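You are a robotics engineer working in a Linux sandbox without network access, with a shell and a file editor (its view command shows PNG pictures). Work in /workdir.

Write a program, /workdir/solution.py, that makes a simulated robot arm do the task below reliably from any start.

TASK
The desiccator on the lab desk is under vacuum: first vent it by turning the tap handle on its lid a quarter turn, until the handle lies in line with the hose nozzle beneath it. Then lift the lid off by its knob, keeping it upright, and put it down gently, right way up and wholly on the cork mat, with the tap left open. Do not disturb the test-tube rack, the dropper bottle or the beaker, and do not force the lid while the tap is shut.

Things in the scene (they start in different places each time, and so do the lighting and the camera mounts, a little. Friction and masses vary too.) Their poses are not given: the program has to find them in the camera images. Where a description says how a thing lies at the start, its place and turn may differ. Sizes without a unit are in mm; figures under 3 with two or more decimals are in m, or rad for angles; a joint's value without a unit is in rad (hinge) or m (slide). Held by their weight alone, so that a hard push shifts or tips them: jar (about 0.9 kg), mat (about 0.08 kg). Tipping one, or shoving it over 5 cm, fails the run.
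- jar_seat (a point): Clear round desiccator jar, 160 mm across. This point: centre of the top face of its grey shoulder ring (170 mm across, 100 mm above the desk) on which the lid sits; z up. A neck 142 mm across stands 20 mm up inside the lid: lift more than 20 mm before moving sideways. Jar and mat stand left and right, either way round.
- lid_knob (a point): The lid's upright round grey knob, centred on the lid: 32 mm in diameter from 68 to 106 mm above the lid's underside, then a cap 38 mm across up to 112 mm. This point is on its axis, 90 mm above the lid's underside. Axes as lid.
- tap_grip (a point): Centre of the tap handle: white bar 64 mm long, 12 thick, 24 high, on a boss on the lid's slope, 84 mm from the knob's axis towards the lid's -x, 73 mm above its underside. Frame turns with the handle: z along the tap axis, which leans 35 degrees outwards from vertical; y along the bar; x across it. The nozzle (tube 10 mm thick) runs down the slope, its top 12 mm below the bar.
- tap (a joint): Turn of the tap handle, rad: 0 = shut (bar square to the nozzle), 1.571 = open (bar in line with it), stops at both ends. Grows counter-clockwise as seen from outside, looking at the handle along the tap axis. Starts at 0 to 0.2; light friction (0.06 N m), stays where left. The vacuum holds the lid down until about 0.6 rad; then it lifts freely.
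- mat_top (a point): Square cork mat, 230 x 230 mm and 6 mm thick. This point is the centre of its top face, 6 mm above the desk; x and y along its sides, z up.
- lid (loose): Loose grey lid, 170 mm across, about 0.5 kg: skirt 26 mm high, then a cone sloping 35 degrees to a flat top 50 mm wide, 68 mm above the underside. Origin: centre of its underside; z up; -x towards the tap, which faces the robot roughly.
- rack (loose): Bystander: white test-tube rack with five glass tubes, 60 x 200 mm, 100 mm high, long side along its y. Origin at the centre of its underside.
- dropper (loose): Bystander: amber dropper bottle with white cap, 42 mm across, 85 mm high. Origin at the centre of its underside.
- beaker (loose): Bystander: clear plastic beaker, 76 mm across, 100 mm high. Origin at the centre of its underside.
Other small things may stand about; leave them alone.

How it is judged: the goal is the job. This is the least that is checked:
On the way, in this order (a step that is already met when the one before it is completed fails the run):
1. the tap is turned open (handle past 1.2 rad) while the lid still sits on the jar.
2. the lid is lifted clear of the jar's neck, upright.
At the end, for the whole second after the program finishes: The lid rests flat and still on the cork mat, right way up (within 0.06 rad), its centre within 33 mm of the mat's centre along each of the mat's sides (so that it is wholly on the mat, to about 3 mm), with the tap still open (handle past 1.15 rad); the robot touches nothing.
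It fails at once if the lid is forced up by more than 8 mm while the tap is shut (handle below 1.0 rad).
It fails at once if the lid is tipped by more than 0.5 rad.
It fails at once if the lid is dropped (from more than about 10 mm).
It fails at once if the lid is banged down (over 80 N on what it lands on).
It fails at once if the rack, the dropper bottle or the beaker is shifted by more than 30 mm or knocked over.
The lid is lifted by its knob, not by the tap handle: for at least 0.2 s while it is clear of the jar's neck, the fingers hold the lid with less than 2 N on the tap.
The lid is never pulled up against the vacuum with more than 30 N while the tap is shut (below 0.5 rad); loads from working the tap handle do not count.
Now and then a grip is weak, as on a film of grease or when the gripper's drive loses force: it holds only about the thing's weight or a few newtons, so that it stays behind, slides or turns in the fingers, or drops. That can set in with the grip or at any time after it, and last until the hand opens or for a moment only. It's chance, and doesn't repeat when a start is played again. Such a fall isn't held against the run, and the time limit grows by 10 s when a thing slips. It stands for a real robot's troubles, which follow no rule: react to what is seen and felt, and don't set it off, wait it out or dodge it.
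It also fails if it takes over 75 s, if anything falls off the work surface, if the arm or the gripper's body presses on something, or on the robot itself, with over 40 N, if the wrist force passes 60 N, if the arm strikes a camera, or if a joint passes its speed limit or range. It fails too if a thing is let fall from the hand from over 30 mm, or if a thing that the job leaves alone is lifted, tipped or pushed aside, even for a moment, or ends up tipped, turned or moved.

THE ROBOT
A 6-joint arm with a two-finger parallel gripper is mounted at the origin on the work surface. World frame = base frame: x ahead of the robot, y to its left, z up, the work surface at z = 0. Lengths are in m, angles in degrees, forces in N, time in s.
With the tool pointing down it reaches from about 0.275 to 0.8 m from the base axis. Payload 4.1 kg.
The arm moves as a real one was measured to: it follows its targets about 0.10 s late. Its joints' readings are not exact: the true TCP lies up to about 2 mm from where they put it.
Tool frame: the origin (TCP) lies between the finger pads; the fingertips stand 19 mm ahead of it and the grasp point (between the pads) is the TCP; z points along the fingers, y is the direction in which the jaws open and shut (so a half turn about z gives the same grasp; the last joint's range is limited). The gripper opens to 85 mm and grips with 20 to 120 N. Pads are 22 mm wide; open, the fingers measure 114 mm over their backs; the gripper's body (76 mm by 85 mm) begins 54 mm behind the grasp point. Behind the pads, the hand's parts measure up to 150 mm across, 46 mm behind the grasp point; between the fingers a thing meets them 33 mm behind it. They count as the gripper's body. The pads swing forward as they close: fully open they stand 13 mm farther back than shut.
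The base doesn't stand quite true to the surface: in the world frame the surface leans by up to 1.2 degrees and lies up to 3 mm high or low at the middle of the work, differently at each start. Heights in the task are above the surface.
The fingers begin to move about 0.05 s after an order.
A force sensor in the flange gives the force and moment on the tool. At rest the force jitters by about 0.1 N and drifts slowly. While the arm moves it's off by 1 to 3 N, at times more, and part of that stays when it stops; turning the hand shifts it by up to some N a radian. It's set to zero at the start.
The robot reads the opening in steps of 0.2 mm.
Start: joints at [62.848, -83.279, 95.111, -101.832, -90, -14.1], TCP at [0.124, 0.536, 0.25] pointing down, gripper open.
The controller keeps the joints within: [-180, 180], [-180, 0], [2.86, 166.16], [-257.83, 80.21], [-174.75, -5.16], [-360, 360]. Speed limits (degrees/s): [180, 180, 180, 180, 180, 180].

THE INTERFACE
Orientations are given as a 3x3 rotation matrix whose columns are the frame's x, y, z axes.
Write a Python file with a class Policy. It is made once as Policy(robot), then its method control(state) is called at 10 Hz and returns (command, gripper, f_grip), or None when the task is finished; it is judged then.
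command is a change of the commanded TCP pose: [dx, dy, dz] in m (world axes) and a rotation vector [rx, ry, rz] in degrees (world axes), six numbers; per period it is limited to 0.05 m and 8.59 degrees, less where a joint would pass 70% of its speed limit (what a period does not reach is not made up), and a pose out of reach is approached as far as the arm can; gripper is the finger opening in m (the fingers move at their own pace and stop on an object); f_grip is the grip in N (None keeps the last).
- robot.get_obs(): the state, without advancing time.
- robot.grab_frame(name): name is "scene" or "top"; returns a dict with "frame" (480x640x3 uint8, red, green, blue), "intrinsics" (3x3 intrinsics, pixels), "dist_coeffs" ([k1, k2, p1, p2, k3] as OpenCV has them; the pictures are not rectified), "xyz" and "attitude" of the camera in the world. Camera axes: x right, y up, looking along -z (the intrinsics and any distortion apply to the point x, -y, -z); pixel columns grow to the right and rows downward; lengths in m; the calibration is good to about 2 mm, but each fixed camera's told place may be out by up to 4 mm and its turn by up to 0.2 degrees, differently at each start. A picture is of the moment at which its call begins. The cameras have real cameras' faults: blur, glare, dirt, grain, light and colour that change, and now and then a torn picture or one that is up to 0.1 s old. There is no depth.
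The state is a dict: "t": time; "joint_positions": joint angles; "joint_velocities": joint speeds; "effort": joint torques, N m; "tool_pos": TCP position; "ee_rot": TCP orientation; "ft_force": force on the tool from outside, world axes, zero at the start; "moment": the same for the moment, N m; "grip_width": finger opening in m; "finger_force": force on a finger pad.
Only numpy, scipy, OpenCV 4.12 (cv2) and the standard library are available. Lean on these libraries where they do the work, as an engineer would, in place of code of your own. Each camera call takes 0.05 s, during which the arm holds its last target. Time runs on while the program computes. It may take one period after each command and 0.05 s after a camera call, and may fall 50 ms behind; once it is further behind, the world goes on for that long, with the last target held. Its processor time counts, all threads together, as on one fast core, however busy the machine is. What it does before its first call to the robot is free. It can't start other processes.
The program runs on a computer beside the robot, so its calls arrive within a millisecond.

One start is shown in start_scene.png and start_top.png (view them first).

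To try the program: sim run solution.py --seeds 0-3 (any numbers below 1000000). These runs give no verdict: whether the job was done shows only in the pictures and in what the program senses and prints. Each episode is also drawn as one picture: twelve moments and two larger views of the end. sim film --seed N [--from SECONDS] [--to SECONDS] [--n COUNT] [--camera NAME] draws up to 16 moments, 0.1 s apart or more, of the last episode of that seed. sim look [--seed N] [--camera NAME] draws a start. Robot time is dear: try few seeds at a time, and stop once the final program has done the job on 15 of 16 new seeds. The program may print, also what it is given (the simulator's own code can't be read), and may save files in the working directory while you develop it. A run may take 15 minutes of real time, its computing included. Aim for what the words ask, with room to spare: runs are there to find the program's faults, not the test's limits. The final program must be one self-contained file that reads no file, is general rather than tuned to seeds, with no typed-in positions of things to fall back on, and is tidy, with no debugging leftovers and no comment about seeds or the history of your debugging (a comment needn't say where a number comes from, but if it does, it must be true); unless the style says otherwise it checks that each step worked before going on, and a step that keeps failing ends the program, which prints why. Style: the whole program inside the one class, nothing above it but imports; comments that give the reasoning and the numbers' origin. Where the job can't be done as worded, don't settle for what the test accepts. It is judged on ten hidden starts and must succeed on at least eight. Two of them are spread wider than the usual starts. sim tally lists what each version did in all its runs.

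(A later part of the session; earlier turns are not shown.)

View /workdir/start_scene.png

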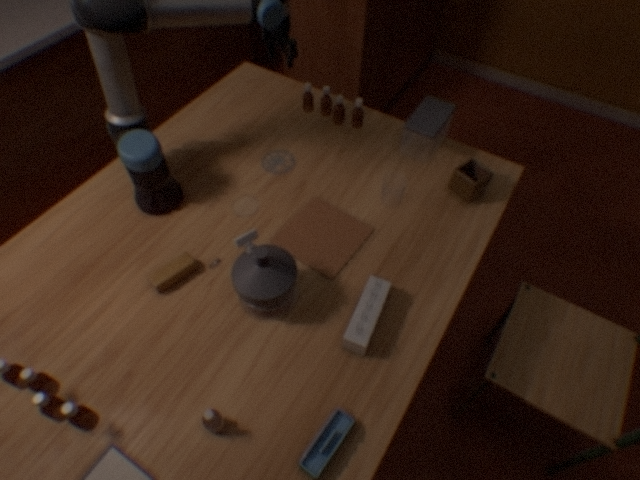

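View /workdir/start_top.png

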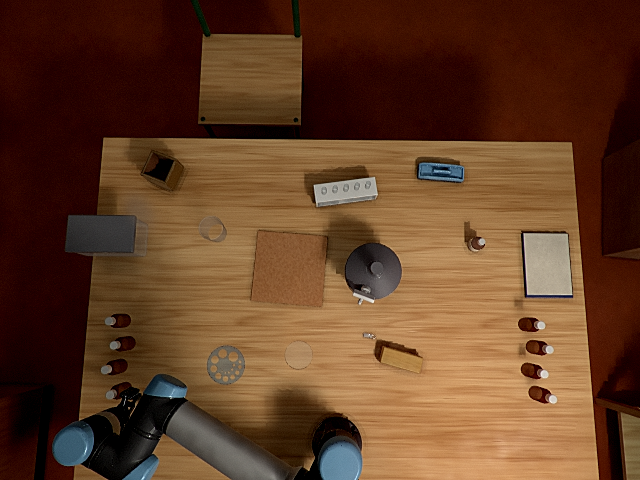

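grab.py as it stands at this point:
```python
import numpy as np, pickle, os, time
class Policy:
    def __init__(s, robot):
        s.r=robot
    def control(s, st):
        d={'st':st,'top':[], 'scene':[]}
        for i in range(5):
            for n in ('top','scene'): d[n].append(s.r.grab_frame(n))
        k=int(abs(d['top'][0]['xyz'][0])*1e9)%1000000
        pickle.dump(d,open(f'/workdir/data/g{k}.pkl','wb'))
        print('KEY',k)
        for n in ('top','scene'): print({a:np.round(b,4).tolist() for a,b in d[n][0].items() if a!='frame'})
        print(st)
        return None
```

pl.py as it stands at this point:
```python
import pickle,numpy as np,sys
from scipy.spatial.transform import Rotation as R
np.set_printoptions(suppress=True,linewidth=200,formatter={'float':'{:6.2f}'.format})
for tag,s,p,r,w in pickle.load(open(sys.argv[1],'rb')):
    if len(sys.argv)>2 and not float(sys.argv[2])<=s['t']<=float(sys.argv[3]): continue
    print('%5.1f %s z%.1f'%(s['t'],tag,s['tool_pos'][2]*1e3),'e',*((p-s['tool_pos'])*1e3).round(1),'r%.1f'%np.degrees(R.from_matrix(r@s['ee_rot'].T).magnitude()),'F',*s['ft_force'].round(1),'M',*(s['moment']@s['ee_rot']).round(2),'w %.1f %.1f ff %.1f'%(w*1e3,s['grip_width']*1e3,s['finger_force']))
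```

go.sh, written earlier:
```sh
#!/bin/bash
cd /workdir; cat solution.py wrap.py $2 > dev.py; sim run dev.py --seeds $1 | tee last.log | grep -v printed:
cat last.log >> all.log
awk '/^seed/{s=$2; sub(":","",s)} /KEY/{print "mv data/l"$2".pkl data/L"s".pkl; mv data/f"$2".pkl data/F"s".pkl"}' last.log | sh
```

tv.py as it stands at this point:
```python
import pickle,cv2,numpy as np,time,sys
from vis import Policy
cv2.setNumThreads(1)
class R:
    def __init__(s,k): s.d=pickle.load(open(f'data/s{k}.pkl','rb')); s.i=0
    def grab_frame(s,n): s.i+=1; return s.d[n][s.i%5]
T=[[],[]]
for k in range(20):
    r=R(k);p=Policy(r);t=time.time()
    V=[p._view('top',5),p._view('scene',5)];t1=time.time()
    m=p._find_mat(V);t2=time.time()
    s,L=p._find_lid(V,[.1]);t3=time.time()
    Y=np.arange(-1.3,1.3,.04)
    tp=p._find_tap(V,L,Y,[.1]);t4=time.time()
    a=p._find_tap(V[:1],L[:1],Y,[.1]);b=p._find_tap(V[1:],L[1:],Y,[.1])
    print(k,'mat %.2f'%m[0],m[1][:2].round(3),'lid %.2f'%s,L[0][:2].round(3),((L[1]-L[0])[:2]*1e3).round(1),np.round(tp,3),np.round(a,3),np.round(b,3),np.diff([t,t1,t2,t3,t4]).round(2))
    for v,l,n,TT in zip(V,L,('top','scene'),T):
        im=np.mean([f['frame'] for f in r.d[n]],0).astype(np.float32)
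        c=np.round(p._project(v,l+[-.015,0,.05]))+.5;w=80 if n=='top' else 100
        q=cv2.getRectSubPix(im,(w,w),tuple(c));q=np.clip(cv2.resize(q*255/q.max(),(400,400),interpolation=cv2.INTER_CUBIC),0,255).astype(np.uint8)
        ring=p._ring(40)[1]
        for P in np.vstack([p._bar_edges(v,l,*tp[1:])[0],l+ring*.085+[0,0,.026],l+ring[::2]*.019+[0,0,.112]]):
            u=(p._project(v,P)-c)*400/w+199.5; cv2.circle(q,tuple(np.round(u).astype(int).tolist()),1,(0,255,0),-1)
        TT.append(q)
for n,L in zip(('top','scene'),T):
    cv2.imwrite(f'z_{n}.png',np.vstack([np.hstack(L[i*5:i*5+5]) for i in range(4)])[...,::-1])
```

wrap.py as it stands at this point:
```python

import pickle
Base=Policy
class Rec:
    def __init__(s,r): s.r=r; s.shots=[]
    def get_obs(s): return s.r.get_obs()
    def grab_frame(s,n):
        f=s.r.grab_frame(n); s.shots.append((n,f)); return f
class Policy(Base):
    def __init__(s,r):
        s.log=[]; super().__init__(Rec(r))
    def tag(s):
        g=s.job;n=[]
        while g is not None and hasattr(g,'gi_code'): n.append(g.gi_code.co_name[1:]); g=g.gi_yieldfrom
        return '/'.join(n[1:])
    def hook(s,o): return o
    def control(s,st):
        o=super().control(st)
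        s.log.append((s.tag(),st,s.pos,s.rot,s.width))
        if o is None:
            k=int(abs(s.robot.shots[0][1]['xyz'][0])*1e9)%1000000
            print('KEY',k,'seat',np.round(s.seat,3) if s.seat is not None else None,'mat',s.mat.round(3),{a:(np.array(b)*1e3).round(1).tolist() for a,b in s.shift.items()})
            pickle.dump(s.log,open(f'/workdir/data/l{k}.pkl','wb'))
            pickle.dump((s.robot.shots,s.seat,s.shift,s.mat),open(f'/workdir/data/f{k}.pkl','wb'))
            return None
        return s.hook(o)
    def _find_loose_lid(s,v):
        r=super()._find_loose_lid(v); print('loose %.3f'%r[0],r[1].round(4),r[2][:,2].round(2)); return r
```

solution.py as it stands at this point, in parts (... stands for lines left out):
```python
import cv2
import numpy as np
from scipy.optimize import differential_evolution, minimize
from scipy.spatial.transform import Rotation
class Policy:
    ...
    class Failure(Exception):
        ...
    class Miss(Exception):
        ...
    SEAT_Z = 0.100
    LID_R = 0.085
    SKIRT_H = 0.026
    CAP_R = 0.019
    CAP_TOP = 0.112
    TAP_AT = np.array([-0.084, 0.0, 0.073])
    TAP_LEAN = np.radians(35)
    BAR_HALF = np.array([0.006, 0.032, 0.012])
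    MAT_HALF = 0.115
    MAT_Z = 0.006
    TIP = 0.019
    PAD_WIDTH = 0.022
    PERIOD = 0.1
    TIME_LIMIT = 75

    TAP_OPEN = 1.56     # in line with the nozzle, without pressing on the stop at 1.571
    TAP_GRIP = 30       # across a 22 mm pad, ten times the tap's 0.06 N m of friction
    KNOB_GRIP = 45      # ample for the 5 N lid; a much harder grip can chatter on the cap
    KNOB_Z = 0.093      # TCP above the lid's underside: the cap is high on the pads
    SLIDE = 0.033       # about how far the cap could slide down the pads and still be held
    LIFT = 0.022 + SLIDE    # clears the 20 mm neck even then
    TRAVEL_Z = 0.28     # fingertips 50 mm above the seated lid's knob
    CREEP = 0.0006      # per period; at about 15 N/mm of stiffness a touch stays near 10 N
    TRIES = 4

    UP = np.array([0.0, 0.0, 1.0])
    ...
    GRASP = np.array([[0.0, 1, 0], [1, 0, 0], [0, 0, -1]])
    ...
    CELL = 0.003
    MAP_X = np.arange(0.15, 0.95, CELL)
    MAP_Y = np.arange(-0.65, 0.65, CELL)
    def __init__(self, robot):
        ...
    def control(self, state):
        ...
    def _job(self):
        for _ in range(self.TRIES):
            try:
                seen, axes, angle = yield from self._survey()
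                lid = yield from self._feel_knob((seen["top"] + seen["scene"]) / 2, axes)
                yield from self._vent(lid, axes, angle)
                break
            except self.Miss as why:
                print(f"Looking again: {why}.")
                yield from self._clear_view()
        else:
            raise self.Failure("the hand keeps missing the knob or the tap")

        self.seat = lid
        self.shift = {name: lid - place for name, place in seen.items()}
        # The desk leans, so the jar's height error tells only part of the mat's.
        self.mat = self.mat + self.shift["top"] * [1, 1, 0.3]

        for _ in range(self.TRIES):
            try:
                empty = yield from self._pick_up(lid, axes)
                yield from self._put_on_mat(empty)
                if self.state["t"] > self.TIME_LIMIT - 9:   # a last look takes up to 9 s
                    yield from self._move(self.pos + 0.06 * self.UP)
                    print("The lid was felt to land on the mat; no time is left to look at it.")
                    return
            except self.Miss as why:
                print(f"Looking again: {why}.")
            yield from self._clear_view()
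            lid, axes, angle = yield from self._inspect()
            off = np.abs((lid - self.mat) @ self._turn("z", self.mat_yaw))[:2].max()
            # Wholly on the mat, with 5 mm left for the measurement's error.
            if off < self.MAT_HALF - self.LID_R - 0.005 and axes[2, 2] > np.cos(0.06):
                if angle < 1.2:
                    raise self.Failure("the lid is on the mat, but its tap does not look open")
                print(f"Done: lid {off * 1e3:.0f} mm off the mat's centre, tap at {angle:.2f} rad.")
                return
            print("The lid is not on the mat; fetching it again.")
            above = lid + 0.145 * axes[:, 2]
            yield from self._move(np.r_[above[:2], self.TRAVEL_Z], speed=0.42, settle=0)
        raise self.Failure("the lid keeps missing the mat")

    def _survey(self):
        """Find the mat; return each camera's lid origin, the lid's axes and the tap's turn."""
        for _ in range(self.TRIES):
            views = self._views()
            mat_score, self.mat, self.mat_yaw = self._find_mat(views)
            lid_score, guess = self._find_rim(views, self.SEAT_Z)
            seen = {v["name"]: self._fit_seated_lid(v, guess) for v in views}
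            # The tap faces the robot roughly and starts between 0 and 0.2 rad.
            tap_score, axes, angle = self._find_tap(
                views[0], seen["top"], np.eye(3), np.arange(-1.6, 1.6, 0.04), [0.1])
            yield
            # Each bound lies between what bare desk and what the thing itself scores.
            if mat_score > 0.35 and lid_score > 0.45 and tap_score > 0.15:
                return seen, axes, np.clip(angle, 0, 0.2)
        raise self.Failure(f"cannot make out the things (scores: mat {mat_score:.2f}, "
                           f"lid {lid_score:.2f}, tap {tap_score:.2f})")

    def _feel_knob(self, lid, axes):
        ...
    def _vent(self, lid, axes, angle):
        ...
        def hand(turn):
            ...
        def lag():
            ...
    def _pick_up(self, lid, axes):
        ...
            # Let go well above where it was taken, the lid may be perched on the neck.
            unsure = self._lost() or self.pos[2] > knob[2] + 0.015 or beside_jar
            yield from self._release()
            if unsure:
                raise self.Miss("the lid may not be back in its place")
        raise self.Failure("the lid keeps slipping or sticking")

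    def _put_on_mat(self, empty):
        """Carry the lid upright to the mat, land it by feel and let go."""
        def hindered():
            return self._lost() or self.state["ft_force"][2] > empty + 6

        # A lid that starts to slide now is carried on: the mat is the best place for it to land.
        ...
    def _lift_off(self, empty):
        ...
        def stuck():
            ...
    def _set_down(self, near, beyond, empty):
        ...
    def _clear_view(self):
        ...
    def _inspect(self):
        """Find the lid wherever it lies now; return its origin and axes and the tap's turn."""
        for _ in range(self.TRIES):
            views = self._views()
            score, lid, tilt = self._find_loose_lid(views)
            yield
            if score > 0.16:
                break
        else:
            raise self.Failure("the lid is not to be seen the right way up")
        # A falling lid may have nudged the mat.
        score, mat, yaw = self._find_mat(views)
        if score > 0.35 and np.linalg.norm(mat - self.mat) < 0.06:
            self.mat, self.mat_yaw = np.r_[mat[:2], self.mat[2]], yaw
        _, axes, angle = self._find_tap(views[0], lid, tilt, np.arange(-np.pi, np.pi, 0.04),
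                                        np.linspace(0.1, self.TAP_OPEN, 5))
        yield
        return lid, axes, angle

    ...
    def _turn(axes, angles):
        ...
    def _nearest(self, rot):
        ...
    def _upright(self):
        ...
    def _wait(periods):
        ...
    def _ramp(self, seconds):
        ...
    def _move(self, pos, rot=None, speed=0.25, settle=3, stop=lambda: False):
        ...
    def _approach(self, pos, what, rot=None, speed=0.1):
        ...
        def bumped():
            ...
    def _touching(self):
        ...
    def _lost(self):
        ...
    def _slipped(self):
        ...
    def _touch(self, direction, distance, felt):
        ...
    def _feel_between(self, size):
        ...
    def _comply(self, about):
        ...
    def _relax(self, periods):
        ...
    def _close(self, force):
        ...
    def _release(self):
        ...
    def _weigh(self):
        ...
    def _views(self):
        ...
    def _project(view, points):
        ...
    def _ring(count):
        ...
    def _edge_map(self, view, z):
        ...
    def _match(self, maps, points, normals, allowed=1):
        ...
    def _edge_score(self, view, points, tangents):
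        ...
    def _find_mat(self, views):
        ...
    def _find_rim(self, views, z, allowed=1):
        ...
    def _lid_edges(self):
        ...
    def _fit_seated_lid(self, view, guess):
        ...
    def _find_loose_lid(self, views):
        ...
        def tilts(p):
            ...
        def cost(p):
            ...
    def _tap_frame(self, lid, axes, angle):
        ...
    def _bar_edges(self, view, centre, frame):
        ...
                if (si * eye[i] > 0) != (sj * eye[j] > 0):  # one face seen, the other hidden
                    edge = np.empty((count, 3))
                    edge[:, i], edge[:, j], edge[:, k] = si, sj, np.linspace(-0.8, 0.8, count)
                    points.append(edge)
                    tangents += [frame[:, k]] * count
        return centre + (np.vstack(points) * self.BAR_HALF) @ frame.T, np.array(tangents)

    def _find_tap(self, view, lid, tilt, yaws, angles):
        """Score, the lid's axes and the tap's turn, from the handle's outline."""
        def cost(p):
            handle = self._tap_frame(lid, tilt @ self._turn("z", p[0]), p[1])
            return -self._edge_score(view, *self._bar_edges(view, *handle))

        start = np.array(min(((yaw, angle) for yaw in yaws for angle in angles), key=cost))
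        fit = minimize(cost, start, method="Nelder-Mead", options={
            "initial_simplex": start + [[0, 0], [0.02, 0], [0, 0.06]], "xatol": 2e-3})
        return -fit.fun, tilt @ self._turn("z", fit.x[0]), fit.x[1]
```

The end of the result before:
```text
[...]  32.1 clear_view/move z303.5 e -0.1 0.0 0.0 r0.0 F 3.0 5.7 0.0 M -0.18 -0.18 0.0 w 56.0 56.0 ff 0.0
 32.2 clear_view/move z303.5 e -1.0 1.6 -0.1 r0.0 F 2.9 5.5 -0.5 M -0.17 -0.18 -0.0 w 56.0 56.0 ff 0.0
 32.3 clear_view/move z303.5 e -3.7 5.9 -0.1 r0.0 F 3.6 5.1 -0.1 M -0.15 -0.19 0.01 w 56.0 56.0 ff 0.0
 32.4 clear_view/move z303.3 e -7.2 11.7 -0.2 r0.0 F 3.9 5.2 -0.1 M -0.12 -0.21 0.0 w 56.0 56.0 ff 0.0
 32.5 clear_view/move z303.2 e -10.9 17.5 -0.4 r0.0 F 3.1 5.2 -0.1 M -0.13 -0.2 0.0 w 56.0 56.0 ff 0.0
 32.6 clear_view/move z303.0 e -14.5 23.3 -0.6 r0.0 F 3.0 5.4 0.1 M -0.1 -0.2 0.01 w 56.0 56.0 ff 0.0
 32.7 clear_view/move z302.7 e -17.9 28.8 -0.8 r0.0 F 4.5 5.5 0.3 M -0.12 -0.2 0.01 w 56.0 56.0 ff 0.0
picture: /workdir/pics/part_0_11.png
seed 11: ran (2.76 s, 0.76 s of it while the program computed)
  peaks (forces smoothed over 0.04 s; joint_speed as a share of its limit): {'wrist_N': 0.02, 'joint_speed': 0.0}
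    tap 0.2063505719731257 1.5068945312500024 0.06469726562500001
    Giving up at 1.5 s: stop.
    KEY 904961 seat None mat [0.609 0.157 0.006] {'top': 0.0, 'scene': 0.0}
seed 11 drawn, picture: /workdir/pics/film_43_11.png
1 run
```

```bash
cd /workdir; sed -i 's/range(5)/range(6)/' grab.py; sim run grab.py --seeds 20-55 > grab2.log; awk '/^seed/{s=$2; sub(":","",s)} /KEY/{print "mv data/g"$2".pkl data/s"s".pkl"}' grab2.log | sh
cat > tv2.py <<'E'
import pickle,cv2,numpy as np,sys
from solution import Policy
from multiprocessing import Pool
cv2.setNumThreads(1)
class R:
    def __init__(s,k,g=1): s.d=pickle.load(open(f'data/s{k}.pkl','rb')); s.i=0; s.g=g
    def get_obs(s): return s.d['st']
    def grab_frame(s,n):
        s.i+=1; f=dict(s.d[n][s.i%len(s.d[n])])
        if n=='top' and s.g!=1: f['frame']=np.clip(f['frame']*s.g,0,255).astype(np.uint8)
        return f
Y=np.arange(-np.pi,np.pi,.04)
def one(a):
    p=Policy(R(*a));V=p._views()
    m=p._find_mat(V);s,g=p._find_rim(V,.1);L=[p._fit_seated_lid(v,g) for v in V]
    E=[];W=[]
    pts=np.array([[0,y,z] for y in np.linspace(-.026,.026,7) for z in (0,.008)]+[[0,0,z] for z in np.linspace(-.02,-.036,6)])
    for v,l in zip(V,L):
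        F=[p._tap_frame(l,p._turn('z',y),.1) for y in Y]
        E.append([p._edge_score(v,*p._bar_edges(v,*f)) for f in F])
        px=np.array([p._project(v,c+pts@f.T) for c,f in F],np.float32)
        W.append(cv2.remap(v['image'],px,None,1)[...,2].mean(1))
    return a,m,s,L,np.array(E),np.array(W)
def mg(c,ref=None):
    i=c.argmax() if ref is None else ref;far=np.abs((Y-Y[i]+np.pi)%(2*np.pi)-np.pi)>.15;b=c[~far].max()
    far=np.abs((Y-Y[i]+np.pi)%(2*np.pi)-np.pi)>.6
    return (b-c[far].max())/(b-np.median(c))
if __name__=='__main__':
  for a,m,s,L,E,W in Pool(4).map(one,[(k,1) for k in range(56)]+[(k,1.5) for k in (0,1,3,9,11,12,18)]):
    c=E.sum(0)+.25*W.sum(0);i=c.argmax()
    print(a,'mat %.2f'%m[0],m[1][:2].round(2),'lid %.2f'%s,L[0][:2].round(2),((L[1]-L[0])[:2]*1e3).round(),'yaw %.2f'%Y[i],'prom %.2f'%(c[i]-np.median(c)),np.round([mg(x,i) for x in (*E,*W,E.sum(0),c)],2))
E
python3 tv2.py
```

```text
(0, 1) mat 0.69 [ 0.52 -0.19] lid 0.84 [0.54 0.07] [-9.  3.] yaw -0.62 prom 0.46 [ 0.73  0.64  0.73 -0.    0.78  0.86]
(1, 1) mat 0.61 [0.54 0.11] lid 0.85 [ 0.61 -0.11] [ 4. -7.] yaw 0.06 prom 0.54 [0.29 0.58 0.31 0.61 0.59 0.87]
(2, 1) mat 0.65 [ 0.61 -0.13] lid 0.81 [0.46 0.25] [-6.  1.] yaw -0.42 prom 0.75 [0.85 0.67 0.84 0.52 0.86 0.89]
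(3, 1) mat 0.74 [ 0.59 -0.1 ] lid 0.82 [0.56 0.12] [ 2. -0.] yaw 0.02 prom 0.79 [0.94 0.66 0.85 0.34 0.89 0.87]
(4, 1) mat 0.75 [0.59 0.27] lid 0.89 [ 0.51 -0.05] [-4.  4.] yaw -0.02 prom 0.59 [0.52 0.42 0.69 0.02 0.76 0.7 ]
(5, 1) mat 0.76 [0.56 0.12] lid 0.82 [ 0.58 -0.32] [ 5. -7.] yaw -0.30 prom 0.68 [0.69 0.64 0.3  0.46 0.73 0.71]
(6, 1) mat 0.73 [ 0.53 -0.13] lid 0.86 [0.51 0.14] [0. 5.] yaw 0.42 prom 0.74 [0.79 0.77 0.62 0.45 0.84 0.84]
(7, 1) mat 0.66 [ 0.41 -0.27] lid 0.79 [0.56 0.2 ] [0. 7.] yaw -0.26 prom 1.07 [0.87 0.8  0.91 0.22 0.93 0.89]
(8, 1) mat 0.75 [ 0.68 -0.09] lid 0.82 [0.59 0.3 ] [ 6. -6.] yaw -0.30 prom 0.75 [ 0.65  0.67  0.09 -0.49  0.75  0.72]
(9, 1) mat 0.58 [ 0.58 -0.09] lid 0.80 [0.49 0.13] [-8.  3.] yaw -0.54 prom 0.37 [ 0.44  0.6   0.62 -0.02  0.68  0.88]
(10, 1) mat 0.64 [0.52 0.13] lid 0.85 [ 0.47 -0.26] [3. 3.] yaw -0.18 prom 0.77 [0.56 0.74 0.3  0.64 0.77 0.77]
(11, 1) mat 0.87 [0.61 0.16] lid 0.88 [ 0.5  -0.25] [ 2. -4.] yaw 0.02 prom 0.39 [-0.18  0.76  0.58  0.74  0.74  0.81]
(12, 1) mat 0.74 [ 0.59 -0.25] lid 0.77 [0.46 0.28] [  6. -10.] yaw 0.06 prom 0.86 [0.73 0.81 0.37 0.43 0.84 0.79]
(13, 1) mat 0.58 [0.6 0.1] lid 0.80 [ 0.55 -0.15] [-3. -2.] yaw 0.38 prom 0.93 [0.75 0.77 0.56 0.66 0.83 0.9 ]
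(14, 1) mat 0.65 [ 0.64 -0.06] lid 0.82 [0.67 0.23] [ 3. -1.] yaw -0.54 prom 1.02 [0.92 0.73 0.77 0.03 0.85 0.92]
(15, 1) mat 0.68 [ 0.45 -0.2 ] lid 0.77 [0.51 0.24] [ 4. -3.] yaw 0.42 prom 1.02 [0.86 0.79 0.69 0.32 0.89 0.93]
(16, 1) mat 0.61 [0.65 0.27] lid 0.84 [ 0.61 -0.25] [2. 8.] yaw 0.26 prom 0.63 [0.71 0.74 0.9  0.47 0.76 0.84]
(17, 1) mat 0.69 [ 0.47 -0.15] lid 0.81 [0.54 0.27] [ 6. -5.] yaw 0.10 prom 0.52 [0.5  0.31 0.77 0.41 0.59 0.77]
(18, 1) mat 0.62 [ 0.55 -0.06] lid 0.80 [0.55 0.16] [5. 0.] yaw 0.30 prom 0.62 [0.75 0.51 0.64 0.15 0.73 0.84]
(19, 1) mat 0.71 [ 0.6 -0.1] lid 0.80 [0.55 0.25] [-5. -1.] yaw -0.06 prom 0.90 [0.85 0.74 0.49 0.39 0.89 0.86]
(20, 1) mat 0.59 [ 0.62 -0.27] lid 0.82 [0.56 0.22] [ 4. -3.] yaw -0.30 prom 0.89 [ 0.83  0.68  0.45 -0.27  0.83  0.82]
(21, 1) mat 0.63 [ 0.5  -0.24] lid 0.78 [0.63 0.19] [-5. -2.] yaw 0.22 prom 0.91 [ 0.9   0.79  0.71 -0.08  0.89  0.82]
(22, 1) mat 0.70 [ 0.47 -0.12] lid 0.81 [0.56 0.18] [0. 2.] yaw -0.58 prom 0.82 [0.84 0.63 0.79 0.41 0.81 0.89]
(23, 1) mat 0.65 [ 0.56 -0.09] lid 0.78 [0.63 0.27] [-1.  4.] yaw -0.18 prom 1.22 [0.86 0.85 0.77 0.1  0.9  0.92]
(24, 1) mat 0.67 [0.49 0.23] lid 0.82 [ 0.57 -0.21] [ 6. -8.] yaw -0.10 prom 0.90 [0.59 0.61 0.36 0.65 0.72 0.9 ]
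(25, 1) mat 0.77 [ 0.64 -0.32] lid 0.79 [0.59 0.03] [ 5. -5.] yaw 0.50 prom 0.82 [ 0.41  0.77  0.42 -0.27  0.61  0.66]
(26, 1) mat 0.65 [0.44 0.19] lid 0.87 [ 0.5  -0.16] [7. 0.] yaw -0.18 prom 0.63 [0.58 0.7  0.61 0.28 0.75 0.8 ]
(27, 1) mat 0.70 [ 0.48 -0.24] lid 0.86 [0.67 0.05] [-3.  6.] yaw -0.38 prom 1.00 [ 0.64  0.82  0.05 -0.23  0.72  0.59]
(28, 1) mat 0.77 [ 0.62 -0.19] lid 0.78 [0.54 0.12] [3. 0.] yaw 0.38 prom 0.98 [0.84 0.7  0.72 0.11 0.9  0.88]
(29, 1) mat 0.60 [0.57 0.07] lid 0.80 [ 0.48 -0.22] [ 2. -2.] yaw 0.14 prom 0.91 [0.72 0.7  0.43 0.22 0.82 0.84]
(30, 1) mat 0.67 [ 0.5  -0.25] lid 0.84 [0.52 0.12] [ 7. -3.] yaw 0.18 prom 0.83 [0.8  0.74 0.78 0.01 0.84 0.92]
(31, 1) mat 0.57 [0.62 0.2 ] lid 0.87 [ 0.6  -0.08] [-9. -1.] yaw 0.58 prom 0.62 [0.26 0.61 0.53 0.45 0.64 0.77]
(32, 1) mat 0.73 [ 0.64 -0.11] lid 0.80 [0.49 0.21] [-1. -7.] yaw 0.06 prom 0.55 [0.71 0.6  0.8  0.81 0.75 0.91]
(33, 1) mat 0.68 [ 0.48 -0.16] lid 0.85 [0.63 0.25] [ 3. -3.] yaw -0.54 prom 0.59 [0.2  0.71 0.55 0.49 0.54 0.79]
(34, 1) mat 0.67 [0.48 0.21] lid 0.79 [ 0.59 -0.19] [ 3. -1.] yaw 0.22 prom 1.09 [0.75 0.83 0.73 0.26 0.83 0.82]
(35, 1) mat 0.68 [ 0.64 -0.2 ] lid 0.82 [0.51 0.27] [ 2. -7.] yaw -0.46 prom 0.72 [ 0.78  0.54  0.41 -0.6   0.8   0.76]
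(36, 1) mat 0.72 [0.62 0.26] lid 0.82 [ 0.49 -0.14] [3. 6.] yaw -0.10 prom 1.09 [0.86 0.83 0.71 0.02 0.91 0.86]
(37, 1) mat 0.76 [0.54 0.07] lid 0.81 [ 0.48 -0.22] [0. 2.] yaw 0.22 prom 0.76 [0.58 0.62 0.42 0.62 0.8  0.89]
(38, 1) mat 0.72 [ 0.48 -0.19] lid 0.79 [0.5  0.23] [  0. -12.] yaw -0.54 prom 0.98 [0.77 0.79 0.64 0.24 0.83 0.94]
(39, 1) mat 0.67 [0.49 0.25] lid 0.75 [ 0.5  -0.15] [ 6. -1.] yaw 0.22 prom 0.68 [0.64 0.8  0.77 0.27 0.84 0.74]
(40, 1) mat 0.71 [ 0.47 -0.22] lid 0.82 [0.54 0.19] [ 7. 11.] yaw -0.46 prom 0.55 [0.76 0.69 0.87 0.55 0.81 0.9 ]
(41, 1) mat 0.61 [0.68 0.16] lid 0.81 [ 0.49 -0.05] [1. 0.] yaw 0.42 prom 1.11 [0.88 0.73 0.88 0.19 0.9  0.82]
(42, 1) mat 0.66 [0.53 0.14] lid 0.79 [ 0.61 -0.15] [1. 1.] yaw 0.50 prom 1.02 [0.74 0.8  0.79 0.05 0.78 0.86]
(43, 1) mat 0.63 [ 0.47 -0.18] lid 0.84 [0.52 0.1 ] [-0.  6.] yaw 0.46 prom 0.97 [0.85 0.75 0.79 0.63 0.85 0.85]
(44, 1) mat 0.70 [ 0.66 -0.21] lid 0.82 [0.58 0.11] [4. 1.] yaw -0.10 prom 0.61 [ 0.62  0.67  0.82 -0.14  0.72  0.69]
(45, 1) mat 0.65 [ 0.63 -0.17] lid 0.79 [0.63 0.1 ] [-7.  6.] yaw 0.42 prom 0.68 [0.61 0.72 0.52 0.45 0.72 0.8 ]
(46, 1) mat 0.65 [0.61 0.26] lid 0.82 [ 0.62 -0.11] [1. 2.] yaw 0.02 prom 0.92 [0.72 0.76 0.5  0.59 0.82 0.8 ]
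(47, 1) mat 0.61 [0.56 0.3 ] lid 0.83 [ 0.57 -0.12] [-4. -6.] yaw 0.34 prom 1.15 [0.81 0.72 0.73 0.29 0.84 0.79]
(48, 1) mat 0.68 [ 0.66 -0.18] lid 0.80 [0.65 0.08] [-1. -1.] yaw -0.50 prom 0.71 [0.29 0.51 0.57 0.69 0.53 0.69]
(49, 1) mat 0.67 [ 0.65 -0.15] lid 0.78 [0.46 0.24] [-4.  5.] yaw 0.14 prom 1.06 [0.85 0.7  0.72 0.12 0.89 0.9 ]
(50, 1) mat 0.61 [0.62 0.23] lid 0.83 [ 0.65 -0.29] [7. 4.] yaw -0.10 prom 0.77 [0.65 0.74 0.74 0.48 0.76 0.81]
(51, 1) mat 0.64 [0.6 0.2] lid 0.81 [ 0.49 -0.13] [-6. -9.] yaw 0.34 prom 1.03 [0.71 0.78 0.38 0.6  0.8  0.85]
(52, 1) mat 0.59 [ 0.5  -0.21] lid 0.83 [0.68 0.13] [3. 4.] yaw -0.02 prom 0.89 [0.78 0.72 0.47 0.21 0.8  0.82]
(53, 1) mat 0.71 [0.51 0.3 ] lid 0.82 [ 0.55 -0.3 ] [ 0. 10.] yaw -0.22 prom 0.93 [0.84 0.77 0.73 0.44 0.87 0.85]
(54, 1) mat 0.58 [0.56 0.09] lid 0.81 [ 0.45 -0.32] [1. 2.] yaw 0.26 prom 0.54 [ 0.37 -0.37  0.14  0.74  0.47  0.84]
(55, 1) mat 0.68 [0.53 0.23] lid 0.84 [ 0.51 -0.21] [ 4. -1.] yaw 0.14 prom 0.81 [0.72 0.65 0.26 0.56 0.8  0.67]
(0, 1.5) mat 0.69 [ 0.52 -0.19] lid 0.81 [0.54 0.07] [-9.  3.] yaw -0.62 prom 0.38 [ 0.65  0.64  0.59 -0.    0.76  0.83]
(1, 1.5) mat 0.61 [0.54 0.11] lid 0.84 [ 0.61 -0.11] [ 4. -7.] yaw 0.06 prom 0.46 [0.03 0.58 0.08 0.61 0.52 0.88]
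(3, 1.5) mat 0.73 [ 0.59 -0.1 ] lid 0.79 [0.56 0.12] [ 2. -0.] yaw 0.02 prom 0.72 [0.91 0.66 0.78 0.34 0.9  0.86]
(9, 1.5) mat 0.60 [ 0.58 -0.09] lid 0.63 [0.49 0.13] [-8.  2.] yaw -0.54 prom 0.19 [-2.82  0.6   0.21 -0.02  0.43  0.72]
(11, 1.5) mat 0.88 [0.61 0.16] lid 0.75 [ 0.5  -0.25] [ 2. -4.] yaw 0.02 prom 0.27 [56.94  0.76 -0.23  0.74  0.79  0.81]
(12, 1.5) mat 0.67 [ 0.6  -0.25] lid 0.73 [0.46 0.28] [  6. -10.] yaw 0.02 prom 0.79 [0.7  0.79 0.31 0.43 0.82 0.78]
(18, 1.5) mat 0.60 [ 0.55 -0.06] lid 0.79 [0.55 0.16] [5. 0.] yaw 0.30 prom 0.53 [0.64 0.51 0.55 0.15 0.67 0.83]
```

```bash
cd /workdir; cp edh.py ed3.py; cat >> ed3.py <<'E'
rep("SLIDE = 0.033       # about how far the cap could slide down the pads and still be held","SLIDE = 0.037       # how far the cap can slide from there before it leaves the fingertips")
rep('''                views[0], seen["top"], np.eye(3)''','''                views, list(seen.values()), np.eye(3)''')
rep('''self._find_tap(views[0], lid, tilt,''','''self._find_tap(views, [lid, lid], tilt,''')
rep("# Each bound lies between what bare desk and what the thing itself scores.","# Each bound is about half of what the thing scores in poor light.")
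s=s[:s.index('    def _find_tap')]+'''    def _find_tap(self, views, lids, tilt, yaws, angles):
        """Score, the lid's axes and the tap's turn, given the lid's origin in each view."""
        bar = [[0, y, z] for y in np.linspace(-0.026, 0.026, 7) for z in (0, 0.008)]
        boss = [[0, 0, z] for z in np.linspace(-0.020, -0.036, 6)]
        white = np.array(bar + boss)

        def cues(p):
            """Per view: contrast on the handle's outline, and brightness of its white parts."""
            offset, frame = self._tap_frame(0, tilt @ self._turn("z", p[0]), p[1])
            rows = []
            for view, lid in zip(views, lids):
                outline = self._edge_score(view, *self._bar_edges(view, lid + offset, frame))
                pixels = self._project(view, lid + offset + white @ frame.T).astype(np.float32)
                colours = cv2.remap(view["image"], pixels[None], None, cv2.INTER_LINEAR)
                rows.append([outline, colours[..., 2].mean()])  # blue parts white from wood
            return np.array(rows)

        # In glare the lid's rim can pass for the bar's side, so the search uses every cue.
        tries = np.array([(yaw, angle) for yaw in yaws for angle in angles])
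        scores = np.array([cues(p).sum(0) @ [1, 0.25] for p in tries])
        start = tries[scores.argmax()]
        # The fine fit rests on the outline, mostly in the sharper top view.
        fit = minimize(lambda p: -cues(p)[:, 0] @ [1, 0.5], start, method="Nelder-Mead",
                       bounds=list(zip(start - [0.08, 0.4], start + [0.08, 0.4])),
                       options={"initial_simplex": start + [[0, 0], [0.02, 0], [0, 0.06]],
                                "xatol": 2e-3})
        return scores.max() - np.median(scores), tilt @ self._turn("z", fit.x[0]), fit.x[1]
'''
open('solution.py','w').write(s)
E
python3 ed3.py; ./go.sh 11 | grep -v drawn
for a in "17 0.04" "18 0.10" "19 0.17" "20 0.30"; do set -- $a
cat > x4.py <<E

P1=Policy
class Policy(P1):
    n=0
    def hook(s,o):
        if 'put_on_mat' in s.tag() and s.n<2 and np.linalg.norm((s.state['tool_pos']-s.seat)[:2])>$2-0.03:
            s.n+=1; return o[0],0.042,o[2]
        return o
E
./go.sh $1 x4.py; done
```

```text
seed 11: ran (64.38 s, 3.38 s of it while the program computed)
  peaks (forces smoothed over 0.04 s; joint_speed as a share of its limit): {'wrist_N': 6.3, 'joint_speed': 0.41}
    The lid slipped or stuck; setting it back.
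    Looking again: the lid may not be back in its place.
    loose 0.371 [ 0.504  -0.2488  0.0993] [0. 0. 1.]
    The lid is not on the mat; fetching it again.
    loose 0.379 [0.6163 0.1534 0.0037] [0. 0. 1.]
    Done: lid 3 mm off the mat's centre, tap at 1.58 rad.
    KEY 904961 seat [ 0.504 -0.253  0.1  ] mat [0.615 0.157 0.006] {'top': [6.0, -1.1, -0.4], 'scene': [3.7, 3.4, -0.4]}
1 run
seed 17: stopped at 75.00 s: out of time (75.0 s, 5.35 s of it while the program computed)
  peaks (forces smoothed over 0.04 s; joint_speed as a share of its limit): {'wrist_N': 6.37, 'joint_speed': 0.58}
    The lid slipped on its way.
    Looking again: the lid fell from the fingers.
    loose 0.344 [0.542  0.2641 0.1024] [-0.21 -0.1   0.97]
    The lid is not on the mat; fetching it again.
    The lid slipped or stuck; setting it back.
    Looking again: the lid may not be back in its place.
    loose 0.341 [0.5426 0.264  0.1023] [-0.22 -0.1   0.97]
    The lid is not on the mat; fetching it again.
    The lid slipped or stuck; setting it back.
    Looking again: the lid may not be back in its place.
    loose 0.345 [0.542  0.264  0.1023] [-0.2  -0.1   0.97]
    The lid is not on the mat; fetching it again.
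    The lid slipped or stuck; setting it back.
    Looking again: the lid may not be back in its place.
seed 17 drawn, picture: /workdir/pics/film_81_17.png
1 run
seed 18: ran (62.06 s, 3.56 s of it while the program computed)
  peaks (forces smoothed over 0.04 s; joint_speed as a share of its limit): {'wrist_N': 6.93, 'joint_speed': 0.43}
    The lid slipped on its way.
    Looking again: the lid fell from the fingers.
    loose 0.473 [ 0.5621 -0.027   0.0078] [0. 0. 1.]
    The lid is not on the mat; fetching it again.
    loose 0.467 [ 0.5495 -0.057   0.0086] [0. 0. 1.]
    Done: lid 2 mm off the mat's centre, tap at 1.51 rad.
    KEY 454845 seat [0.552 0.164 0.103] mat [ 0.549 -0.059  0.007] {'top': [1.7, -0.5, 2.7], 'scene': [-3.8, -0.0, 2.7]}
seed 18 drawn, picture: /workdir/pics/film_82_18.png
1 run
seed 19: ran (62.5 s, 3.5 s of it while the program computed)
  peaks (forces smoothed over 0.04 s; joint_speed as a share of its limit): {'wrist_N': 5.72, 'joint_speed': 0.45}
    The lid slipped on its way.
    Looking again: the lid fell from the fingers.
    loose 0.452 [0.587  0.0462 0.0043] [0. 0. 1.]
    The lid is not on the mat; fetching it again.
    loose 0.444 [ 0.6037 -0.1016  0.0049] [0. 0. 1.]
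    Done: lid 4 mm off the mat's centre, tap at 1.54 rad.
    KEY 60692 seat [0.548 0.247 0.103] mat [ 0.603 -0.098  0.007] {'top': [-0.3, -2.5, 2.6], 'scene': [4.7, -1.3, 2.6]}
seed 19 drawn, picture: /workdir/pics/film_83_19.png
1 run
seed 20: ran (64.71 s, 3.51 s of it while the program computed)
  peaks (forces smoothed over 0.04 s; joint_speed as a share of its limit): {'wrist_N': 8.94, 'joint_speed': 0.6}
    The lid slipped on its way.
    Looking again: the lid fell from the fingers.
    loose 0.451 [ 0.6335 -0.0983  0.0081] [0. 0. 1.]
    The lid is not on the mat; fetching it again.
    loose 0.455 [ 0.6229 -0.2743  0.0135] [0. 0. 1.]
    Done: lid 2 mm off the mat's centre, tap at 1.50 rad.
    KEY 934075 seat [0.559 0.222 0.099] mat [ 0.621 -0.275  0.006] {'top': [2.6, 5.0, -0.7], 'scene': [-0.1, 7.2, -0.7]}
seed 20 drawn, picture: /workdir/pics/film_84_20.png
1 run
```

View /workdir/pics/film_81_17.png

```bash
cd /workdir; sed -i "s/        if o is None:/        if o is None or st['t']>s.TMAX:/; s/^    def hook(s,o): return o/    TMAX=200\n&/" wrap.py; sed -i 's/>0.30-0.03/>0.04-0.03/; s/    n=0/    n=0; TMAX=53/' x4.py; ./go.sh 17 x4.py;  python3 pl.py data/L17.pkl 42 53 | awk '!/feel_between.*ff 0.0/ && !/approach/ && !/clear_view/'; python3 pl.py data/L11.pkl 28 35 | grep -E "lift_off|pick_up/(move|set)"|tail -22
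```

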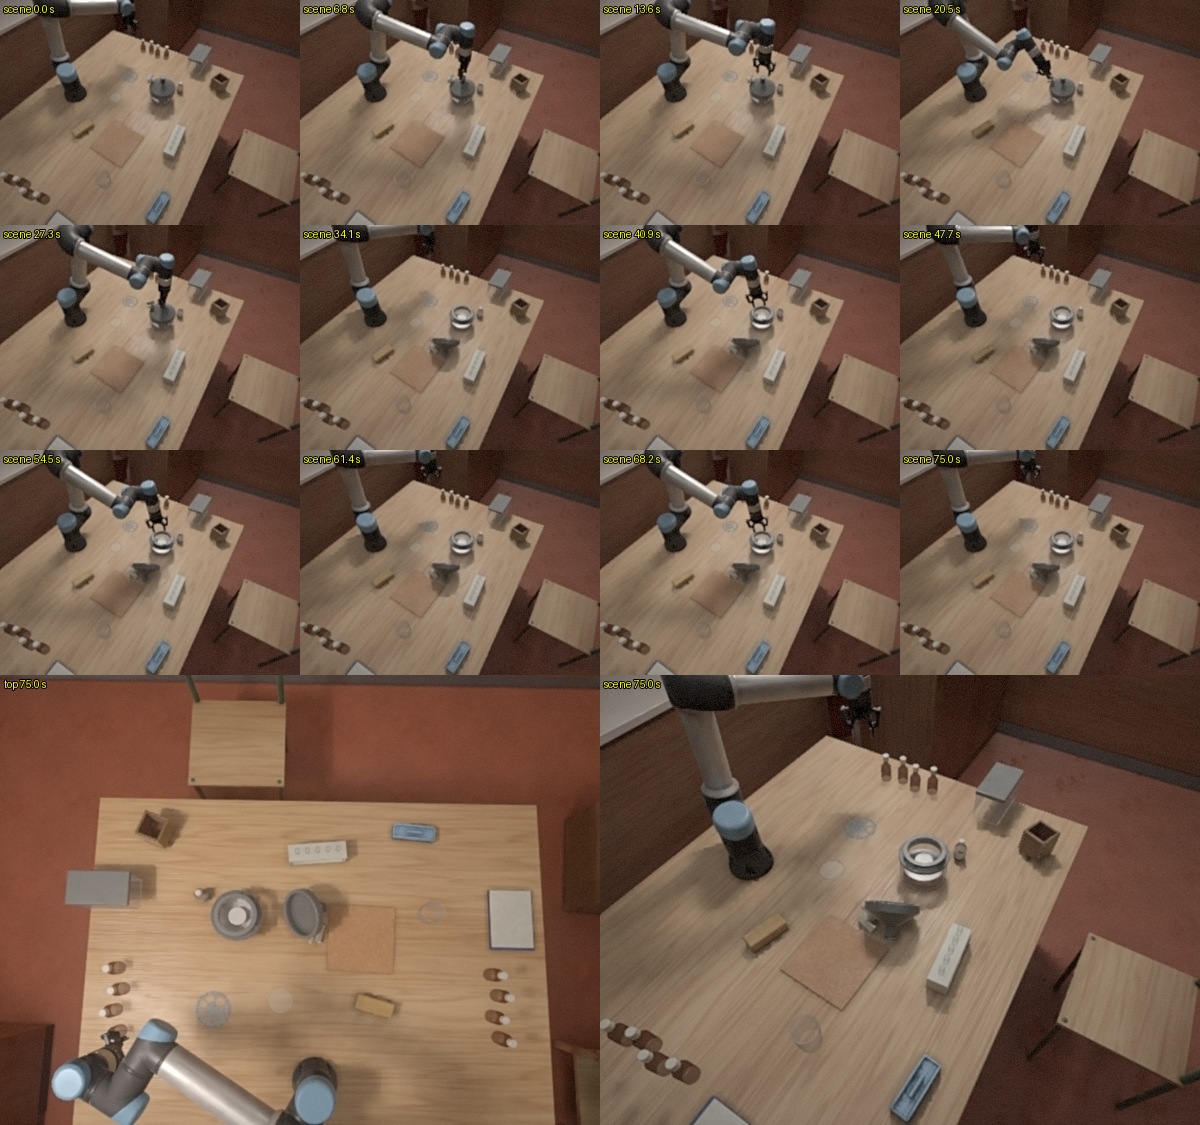

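```text
seed 17: ran (54.34 s, 3.84 s of it while the program computed)
  peaks (forces smoothed over 0.04 s; joint_speed as a share of its limit): {'wrist_N': 6.37, 'joint_speed': 0.47}
    The lid slipped on its way.
    Looking again: the lid fell from the fingers.
    loose 0.348 [0.5324 0.2663 0.1052] [ 0.28 -0.22  0.93]
    The lid is not on the mat; fetching it again.
    The lid slipped or stuck; setting it back.
    Looking again: the lid may not be back in its place.
    loose 0.344 [0.5392 0.2679 0.1026] [-0.06 -0.26  0.96]
    The lid is not on the mat; fetching it again.
    KEY 212156 seat [0.542 0.267 0.106] mat [ 0.48  -0.158  0.008] {'top': [5.3, -4.9, 5.6], 'scene': [-1.2, -0.7, 5.6]}
seed 17 drawn, picture: /workdir/pics/film_85_17.png
1 run
 42.3 pick_up/move z192.0 e 0.0 -0.0 0.0 r0.0 F -0.8 -3.8 0.7 M 0.49 -0.22 -0.09 w 45.0 44.3 ff 0.0
 42.4 pick_up/move z192.0 e 0.0 0.0 0.0 r0.0 F -1.0 -3.9 0.8 M 0.49 -0.23 -0.1 w 45.0 44.9 ff 0.0
 42.5 pick_up/move z192.0 e -0.0 -0.0 0.0 r0.0 F -0.9 -3.8 1.3 M 0.48 -0.22 -0.09 w 45.0 44.9 ff 0.0
 42.6 pick_up/move z192.0 e 0.0 -0.0 -0.0 r0.0 F -1.1 -3.8 0.5 M 0.49 -0.22 -0.09 w 45.0 44.9 ff 0.0
 42.7 pick_up/weigh z192.0 e 0.0 -0.0 -0.0 r0.0 F -0.8 -3.7 0.8 M 0.49 -0.22 -0.09 w 45.0 44.9 ff 0.0
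 42.8 pick_up/weigh z192.0 e -0.0 0.0 -0.0 r0.0 F -1.0 -3.6 1.0 M 0.48 -0.21 -0.09 w 45.0 44.9 ff 0.0
 42.9 pick_up/weigh z192.0 e 0.0 -0.0 0.0 r0.0 F -1.0 -3.9 0.8 M 0.49 -0.22 -0.1 w 45.0 44.9 ff 0.0
 43.0 pick_up/close z192.0 e -0.0 0.0 -0.0 r0.0 F -1.0 -4.0 0.4 M 0.49 -0.22 -0.1 w 0.0 44.9 ff 0.0
 43.1 pick_up/close/relax z192.0 e -0.0 0.0 -0.0 r0.0 F -1.2 -4.0 0.9 M 0.49 -0.23 -0.09 w 0.0 39.0 ff 0.0
 43.2 pick_up/close/relax z192.0 e -0.0 0.0 0.0 r0.0 F -0.9 -3.9 0.7 M 0.48 -0.22 -0.09 w 0.0 24.2 ff 0.0
 43.3 pick_up/close/relax z192.0 e 0.0 0.0 0.0 r0.0 F -1.0 -3.9 0.5 M 0.49 -0.22 -0.09 w 0.0 9.2 ff 0.0
 43.4 pick_up/close/relax z192.0 e 0.0 -0.0 0.0 r0.0 F -1.1 -3.7 0.8 M 0.48 -0.22 -0.1 w 0.0 0.0 ff 0.0
 43.5 pick_up/close/relax z192.0 e 0.0 0.0 0.0 r0.0 F -0.4 -3.8 0.4 M 0.48 -0.22 -0.09 w 0.0 0.0 ff 0.0
 43.6 pick_up/close/relax z192.0 e 0.0 -0.0 -0.0 r0.0 F -0.6 -4.0 0.7 M 0.48 -0.22 -0.1 w 0.0 0.0 ff 0.0
 43.7 pick_up/lift_off/touch z192.0 e 0.0 0.0 0.6 r0.0 F -1.2 -4.0 0.6 M 0.48 -0.23 -0.09 w 0.0 0.0 ff 0.0
 43.8 pick_up/lift_off/touch z192.1 e 0.0 0.0 1.1 r0.0 F -1.1 -3.9 0.6 M 0.48 -0.22 -0.09 w 0.0 0.0 ff 0.0
 43.9 pick_up/lift_off/touch z192.6 e 0.0 0.0 1.2 r0.0 F -0.5 -3.9 1.1 M 0.46 -0.22 -0.08 w 0.0 0.0 ff 0.0
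 44.0 pick_up/lift_off/touch z193.2 e 0.0 -0.0 1.2 r0.0 F -0.9 -4.2 0.8 M 0.47 -0.22 -0.09 w 0.0 0.0 ff 0.0
 44.1 pick_up/lift_off/touch z193.8 e -0.0 -0.0 1.1 r0.0 F -0.7 -4.2 0.4 M 0.46 -0.22 -0.09 w 0.0 0.0 ff 0.0
 44.2 pick_up/lift_off/touch z194.4 e 0.0 0.0 1.2 r0.0 F -0.3 -4.6 0.1 M 0.46 -0.22 -0.08 w 0.0 0.0 ff 0.0
 44.3 pick_up/lift_off/touch z195.0 e 0.0 -0.0 1.2 r0.0 F -0.2 -4.6 0.2 M 0.46 -0.21 -0.07 w 0.0 0.0 ff 0.0
 44.4 pick_up/lift_off/weigh z195.6 e -0.0 -0.0 0.5 r0.0 F -0.7 -4.3 -0.1 M 0.47 -0.2 -0.07 w 0.0 0.0 ff 0.0
 44.5 pick_up/lift_off/weigh z196.1 e -0.0 -0.0 0.1 r0.0 F -0.0 -3.6 0.4 M 0.47 -0.22 -0.08 w 0.0 0.0 ff 0.0
 44.6 pick_up/lift_off/weigh z196.2 e -0.0 -0.0 0.0 r0.0 F -0.3 -4.2 -0.0 M 0.46 -0.21 -0.08 w 0.0 0.0 ff 0.0
 44.7 pick_up/set_down z196.2 e 0.0 -0.0 -1.2 r0.0 F -0.4 -4.2 0.1 M 0.47 -0.22 -0.08 w 0.0 0.0 ff 0.0
 44.8 pick_up/release z195.9 e -0.0 -0.0 -0.9 r0.0 F -0.3 -4.2 0.3 M 0.46 -0.21 -0.07 w 32.0 0.0 ff 0.0
 44.9 pick_up/release z195.1 e 0.0 0.0 -0.2 r0.0 F -0.2 -4.4 0.0 M 0.46 -0.21 -0.08 w 34.0 5.9 ff 0.0
 45.0 pick_up/release z195.0 e 0.0 0.0 -0.0 r0.0 F -0.5 -3.8 0.4 M 0.47 -0.21 -0.09 w 37.0 20.7 ff 0.0
 45.1 pick_up/release z195.0 e 0.0 -0.0 0.0 r0.0 F -0.4 -4.4 0.3 M 0.47 -0.21 -0.08 w 56.0 35.5 ff 0.0
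 45.2 pick_up/release z195.0 e 0.0 0.0 0.0 r0.0 F -0.4 -4.4 -0.1 M 0.46 -0.21 -0.08 w 56.0 42.9 ff 0.0
 45.3 pick_up/release z195.0 e 0.0 -0.0 0.0 r0.0 F -0.4 -4.1 0.2 M 0.47 -0.21 -0.08 w 56.0 55.6 ff 0.0
 48.5 inspect z280.0 e 0.0 -0.0 0.0 r0.0 F -0.1 -4.5 0.3 M -0.14 -0.13 -0.07 w 56.0 56.0 ff 0.0
 49.8 inspect z280.0 e 0.0 0.0 0.0 r0.0 F -0.1 -4.1 0.4 M -0.13 -0.12 -0.08 w 56.0 56.0 ff 0.0
 50.8 move z280.0 e 2.5 -1.9 0.0 r0.0 F -0.0 -4.4 0.6 M -0.13 -0.13 -0.08 w 56.0 56.0 ff 0.0
 50.9 move z280.0 e 9.3 -7.0 0.0 r0.0 F -0.6 -3.8 0.3 M -0.15 -0.12 -0.08 w 56.0 56.0 ff 0.0
 51.0 move z280.0 e 18.1 -13.7 0.0 r0.0 F -1.0 -3.9 -0.0 M -0.18 -0.11 -0.08 w 56.0 56.0 ff 0.0
 51.1 move z280.0 e 26.9 -20.3 0.0 r0.0 F -1.7 -3.6 -0.3 M -0.18 -0.12 -0.09 w 56.0 56.0 ff 0.0
 51.2 move z280.0 e 35.0 -26.5 0.0 r0.0 F -0.5 -3.3 0.1 M -0.17 -0.12 -0.09 w 56.0 56.0 ff 0.0
 51.3 move z280.0 e 42.2 -32.1 -0.0 r0.0 F -0.8 -3.0 -0.1 M -0.17 -0.13 -0.1 w 56.0 56.0 ff 0.0
 51.4 move z280.0 e 48.4 -36.9 -0.0 r0.0 F 0.2 -3.0 -1.1 M -0.14 -0.1 -0.08 w 56.0 56.0 ff 0.0
 51.5 move z280.0 e 53.3 -40.8 -0.0 r0.0 F -0.9 -3.9 2.0 M -0.17 -0.13 -0.08 w 56.0 56.0 ff 0.0
 51.6 move z280.1 e 57.0 -43.7 -0.1 r0.0 F -1.4 -4.0 0.2 M -0.15 -0.13 -0.09 w 56.0 56.0 ff 0.0
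 51.7 move z280.1 e 59.3 -45.6 -0.1 r0.0 F -0.5 -2.9 0.9 M -0.13 -0.14 -0.09 w 56.0 56.0 ff 0.0
 51.8 move z280.1 e 60.1 -46.3 -0.1 r0.0 F -1.4 -3.6 0.3 M -0.12 -0.15 -0.1 w 56.0 56.0 ff 0.0
 51.9 move z280.1 e 59.5 -45.8 -0.1 r0.0 F 0.7 -3.4 0.5 M -0.11 -0.16 -0.11 w 56.0 56.0 ff 0.0
 52.0 move z280.1 e 57.4 -44.3 -0.1 r0.0 F -0.3 -4.9 -0.8 M -0.11 -0.15 -0.1 w 56.0 56.0 ff 0.0
 52.1 move z280.1 e 54.0 -41.5 -0.1 r0.0 F -0.2 -4.8 -1.0 M -0.08 -0.13 -0.09 w 56.0 56.0 ff 0.0
 52.2 move z280.1 e 49.1 -37.8 -0.1 r0.0 F 0.2 -2.1 1.1 M -0.05 -0.13 -0.08 w 56.0 56.0 ff 0.0
 52.3 move z280.1 e 43.1 -33.1 -0.1 r0.0 F -0.6 -5.4 -0.1 M -0.04 -0.14 -0.09 w 56.0 56.0 ff 0.0
 52.4 move z280.0 e 36.0 -27.6 -0.0 r0.0 F 0.0 -4.5 1.7 M -0.06 -0.15 -0.09 w 56.0 56.0 ff 0.0
 52.5 move z280.0 e 27.9 -21.4 0.0 r0.0 F -0.1 -4.9 1.1 M -0.04 -0.16 -0.1 w 56.0 56.0 ff 0.0
 52.6 move z279.9 e 19.2 -14.7 0.1 r0.0 F -0.1 -5.9 0.9 M -0.04 -0.14 -0.09 w 56.0 56.0 ff 0.0
 52.7 move z279.9 e 10.1 -7.6 0.1 r0.0 F -0.1 -4.5 0.2 M -0.02 -0.14 -0.09 w 56.0 56.0 ff 0.0
 28.0 pick_up/move z192.6 e -0.0 0.9 -0.0 r0.0 F 3.1 2.1 0.5 M 0.03 0.01 0.01 w 46.4 46.4 ff 0.0
 28.1 pick_up/move z192.6 e -0.0 0.9 0.0 r0.0 F 2.8 2.3 0.8 M 0.04 0.02 0.01 w 46.4 46.4 ff 0.0
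 28.2 pick_up/move z192.6 e -0.0 0.3 -0.0 r0.0 F 2.4 2.3 0.9 M 0.02 0.01 0.01 w 46.4 46.4 ff 0.0
 29.3 pick_up/lift_off/touch z192.8 e -0.0 0.0 0.6 r0.0 F 2.3 2.1 1.1 M -0.01 0.05 0.03 w 0.0 36.0 ff 44.8
 29.4 pick_up/lift_off/touch z192.9 e 0.0 -0.0 1.1 r0.0 F 2.8 1.6 -1.9 M 0.14 -0.11 0.01 w 0.0 36.0 ff 45.1
 29.5 pick_up/lift_off/touch z193.2 e 0.1 -0.1 1.4 r0.0 F 2.7 1.7 -2.3 M 0.11 -0.0 0.01 w 0.0 36.0 ff 45.2
 29.6 pick_up/lift_off/touch z193.7 e 0.1 -0.1 1.5 r0.0 F 2.5 1.4 -2.8 M 0.11 0.01 0.01 w 0.0 36.0 ff 45.2
 29.7 pick_up/lift_off/touch z194.3 e 0.1 -0.1 1.5 r0.0 F 2.4 1.5 -2.9 M 0.12 0.01 0.01 w 0.0 36.0 ff 45.2
 29.8 pick_up/lift_off/touch z194.9 e 0.1 -0.1 1.5 r0.0 F 2.8 2.0 -3.0 M 0.11 0.0 0.02 w 0.0 36.0 ff 45.2
 29.9 pick_up/lift_off/touch z195.5 e 0.1 -0.1 1.5 r0.0 F 2.6 2.0 -3.2 M 0.11 0.0 0.01 w 0.0 36.0 ff 45.2
 30.0 pick_up/lift_off/weigh z196.1 e 0.1 -0.1 0.9 r0.0 F 2.5 2.0 -3.0 M 0.12 0.0 0.01 w 0.0 36.0 ff 45.2
 30.1 pick_up/lift_off/weigh z196.6 e 0.1 -0.1 0.4 r0.0 F 2.1 2.0 -2.7 M 0.08 0.03 0.02 w 0.0 36.0 ff 45.1
 30.2 pick_up/lift_off/weigh z196.7 e 0.1 -0.0 0.3 r0.0 F 2.5 1.7 -3.4 M 0.14 -0.06 0.02 w 0.0 36.0 ff 45.1
 30.3 pick_up/move z196.7 e 0.1 -0.1 2.4 r0.0 F 2.4 2.1 -3.4 M 0.14 -0.07 0.01 w 0.0 36.0 ff 45.2
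 30.4 pick_up/move z197.2 e 0.2 -0.1 7.8 r0.1 F 2.5 2.2 -3.7 M 0.12 -0.0 0.02 w 0.0 36.0 ff 45.2
 30.5 pick_up/move z199.8 e 0.2 -0.1 14.0 r0.1 F 2.1 2.2 -4.8 M 0.12 0.01 0.01 w 0.0 36.0 ff 45.2
 30.6 pick_up/move z205.9 e 0.2 -0.1 18.4 r0.1 F 2.4 2.4 -4.5 M 0.13 0.01 0.01 w 0.0 35.8 ff 45.2
 30.7 pick_up/move z214.7 e 0.1 -0.0 20.1 r0.1 F 3.2 1.6 -3.6 M 0.14 0.01 0.02 w 0.0 35.5 ff 45.1
 30.8 pick_up/set_down z224.9 e 0.1 0.0 8.6 r0.0 F 2.0 1.6 -3.4 M 0.18 -0.01 0.01 w 0.0 35.1 ff 45.0
```

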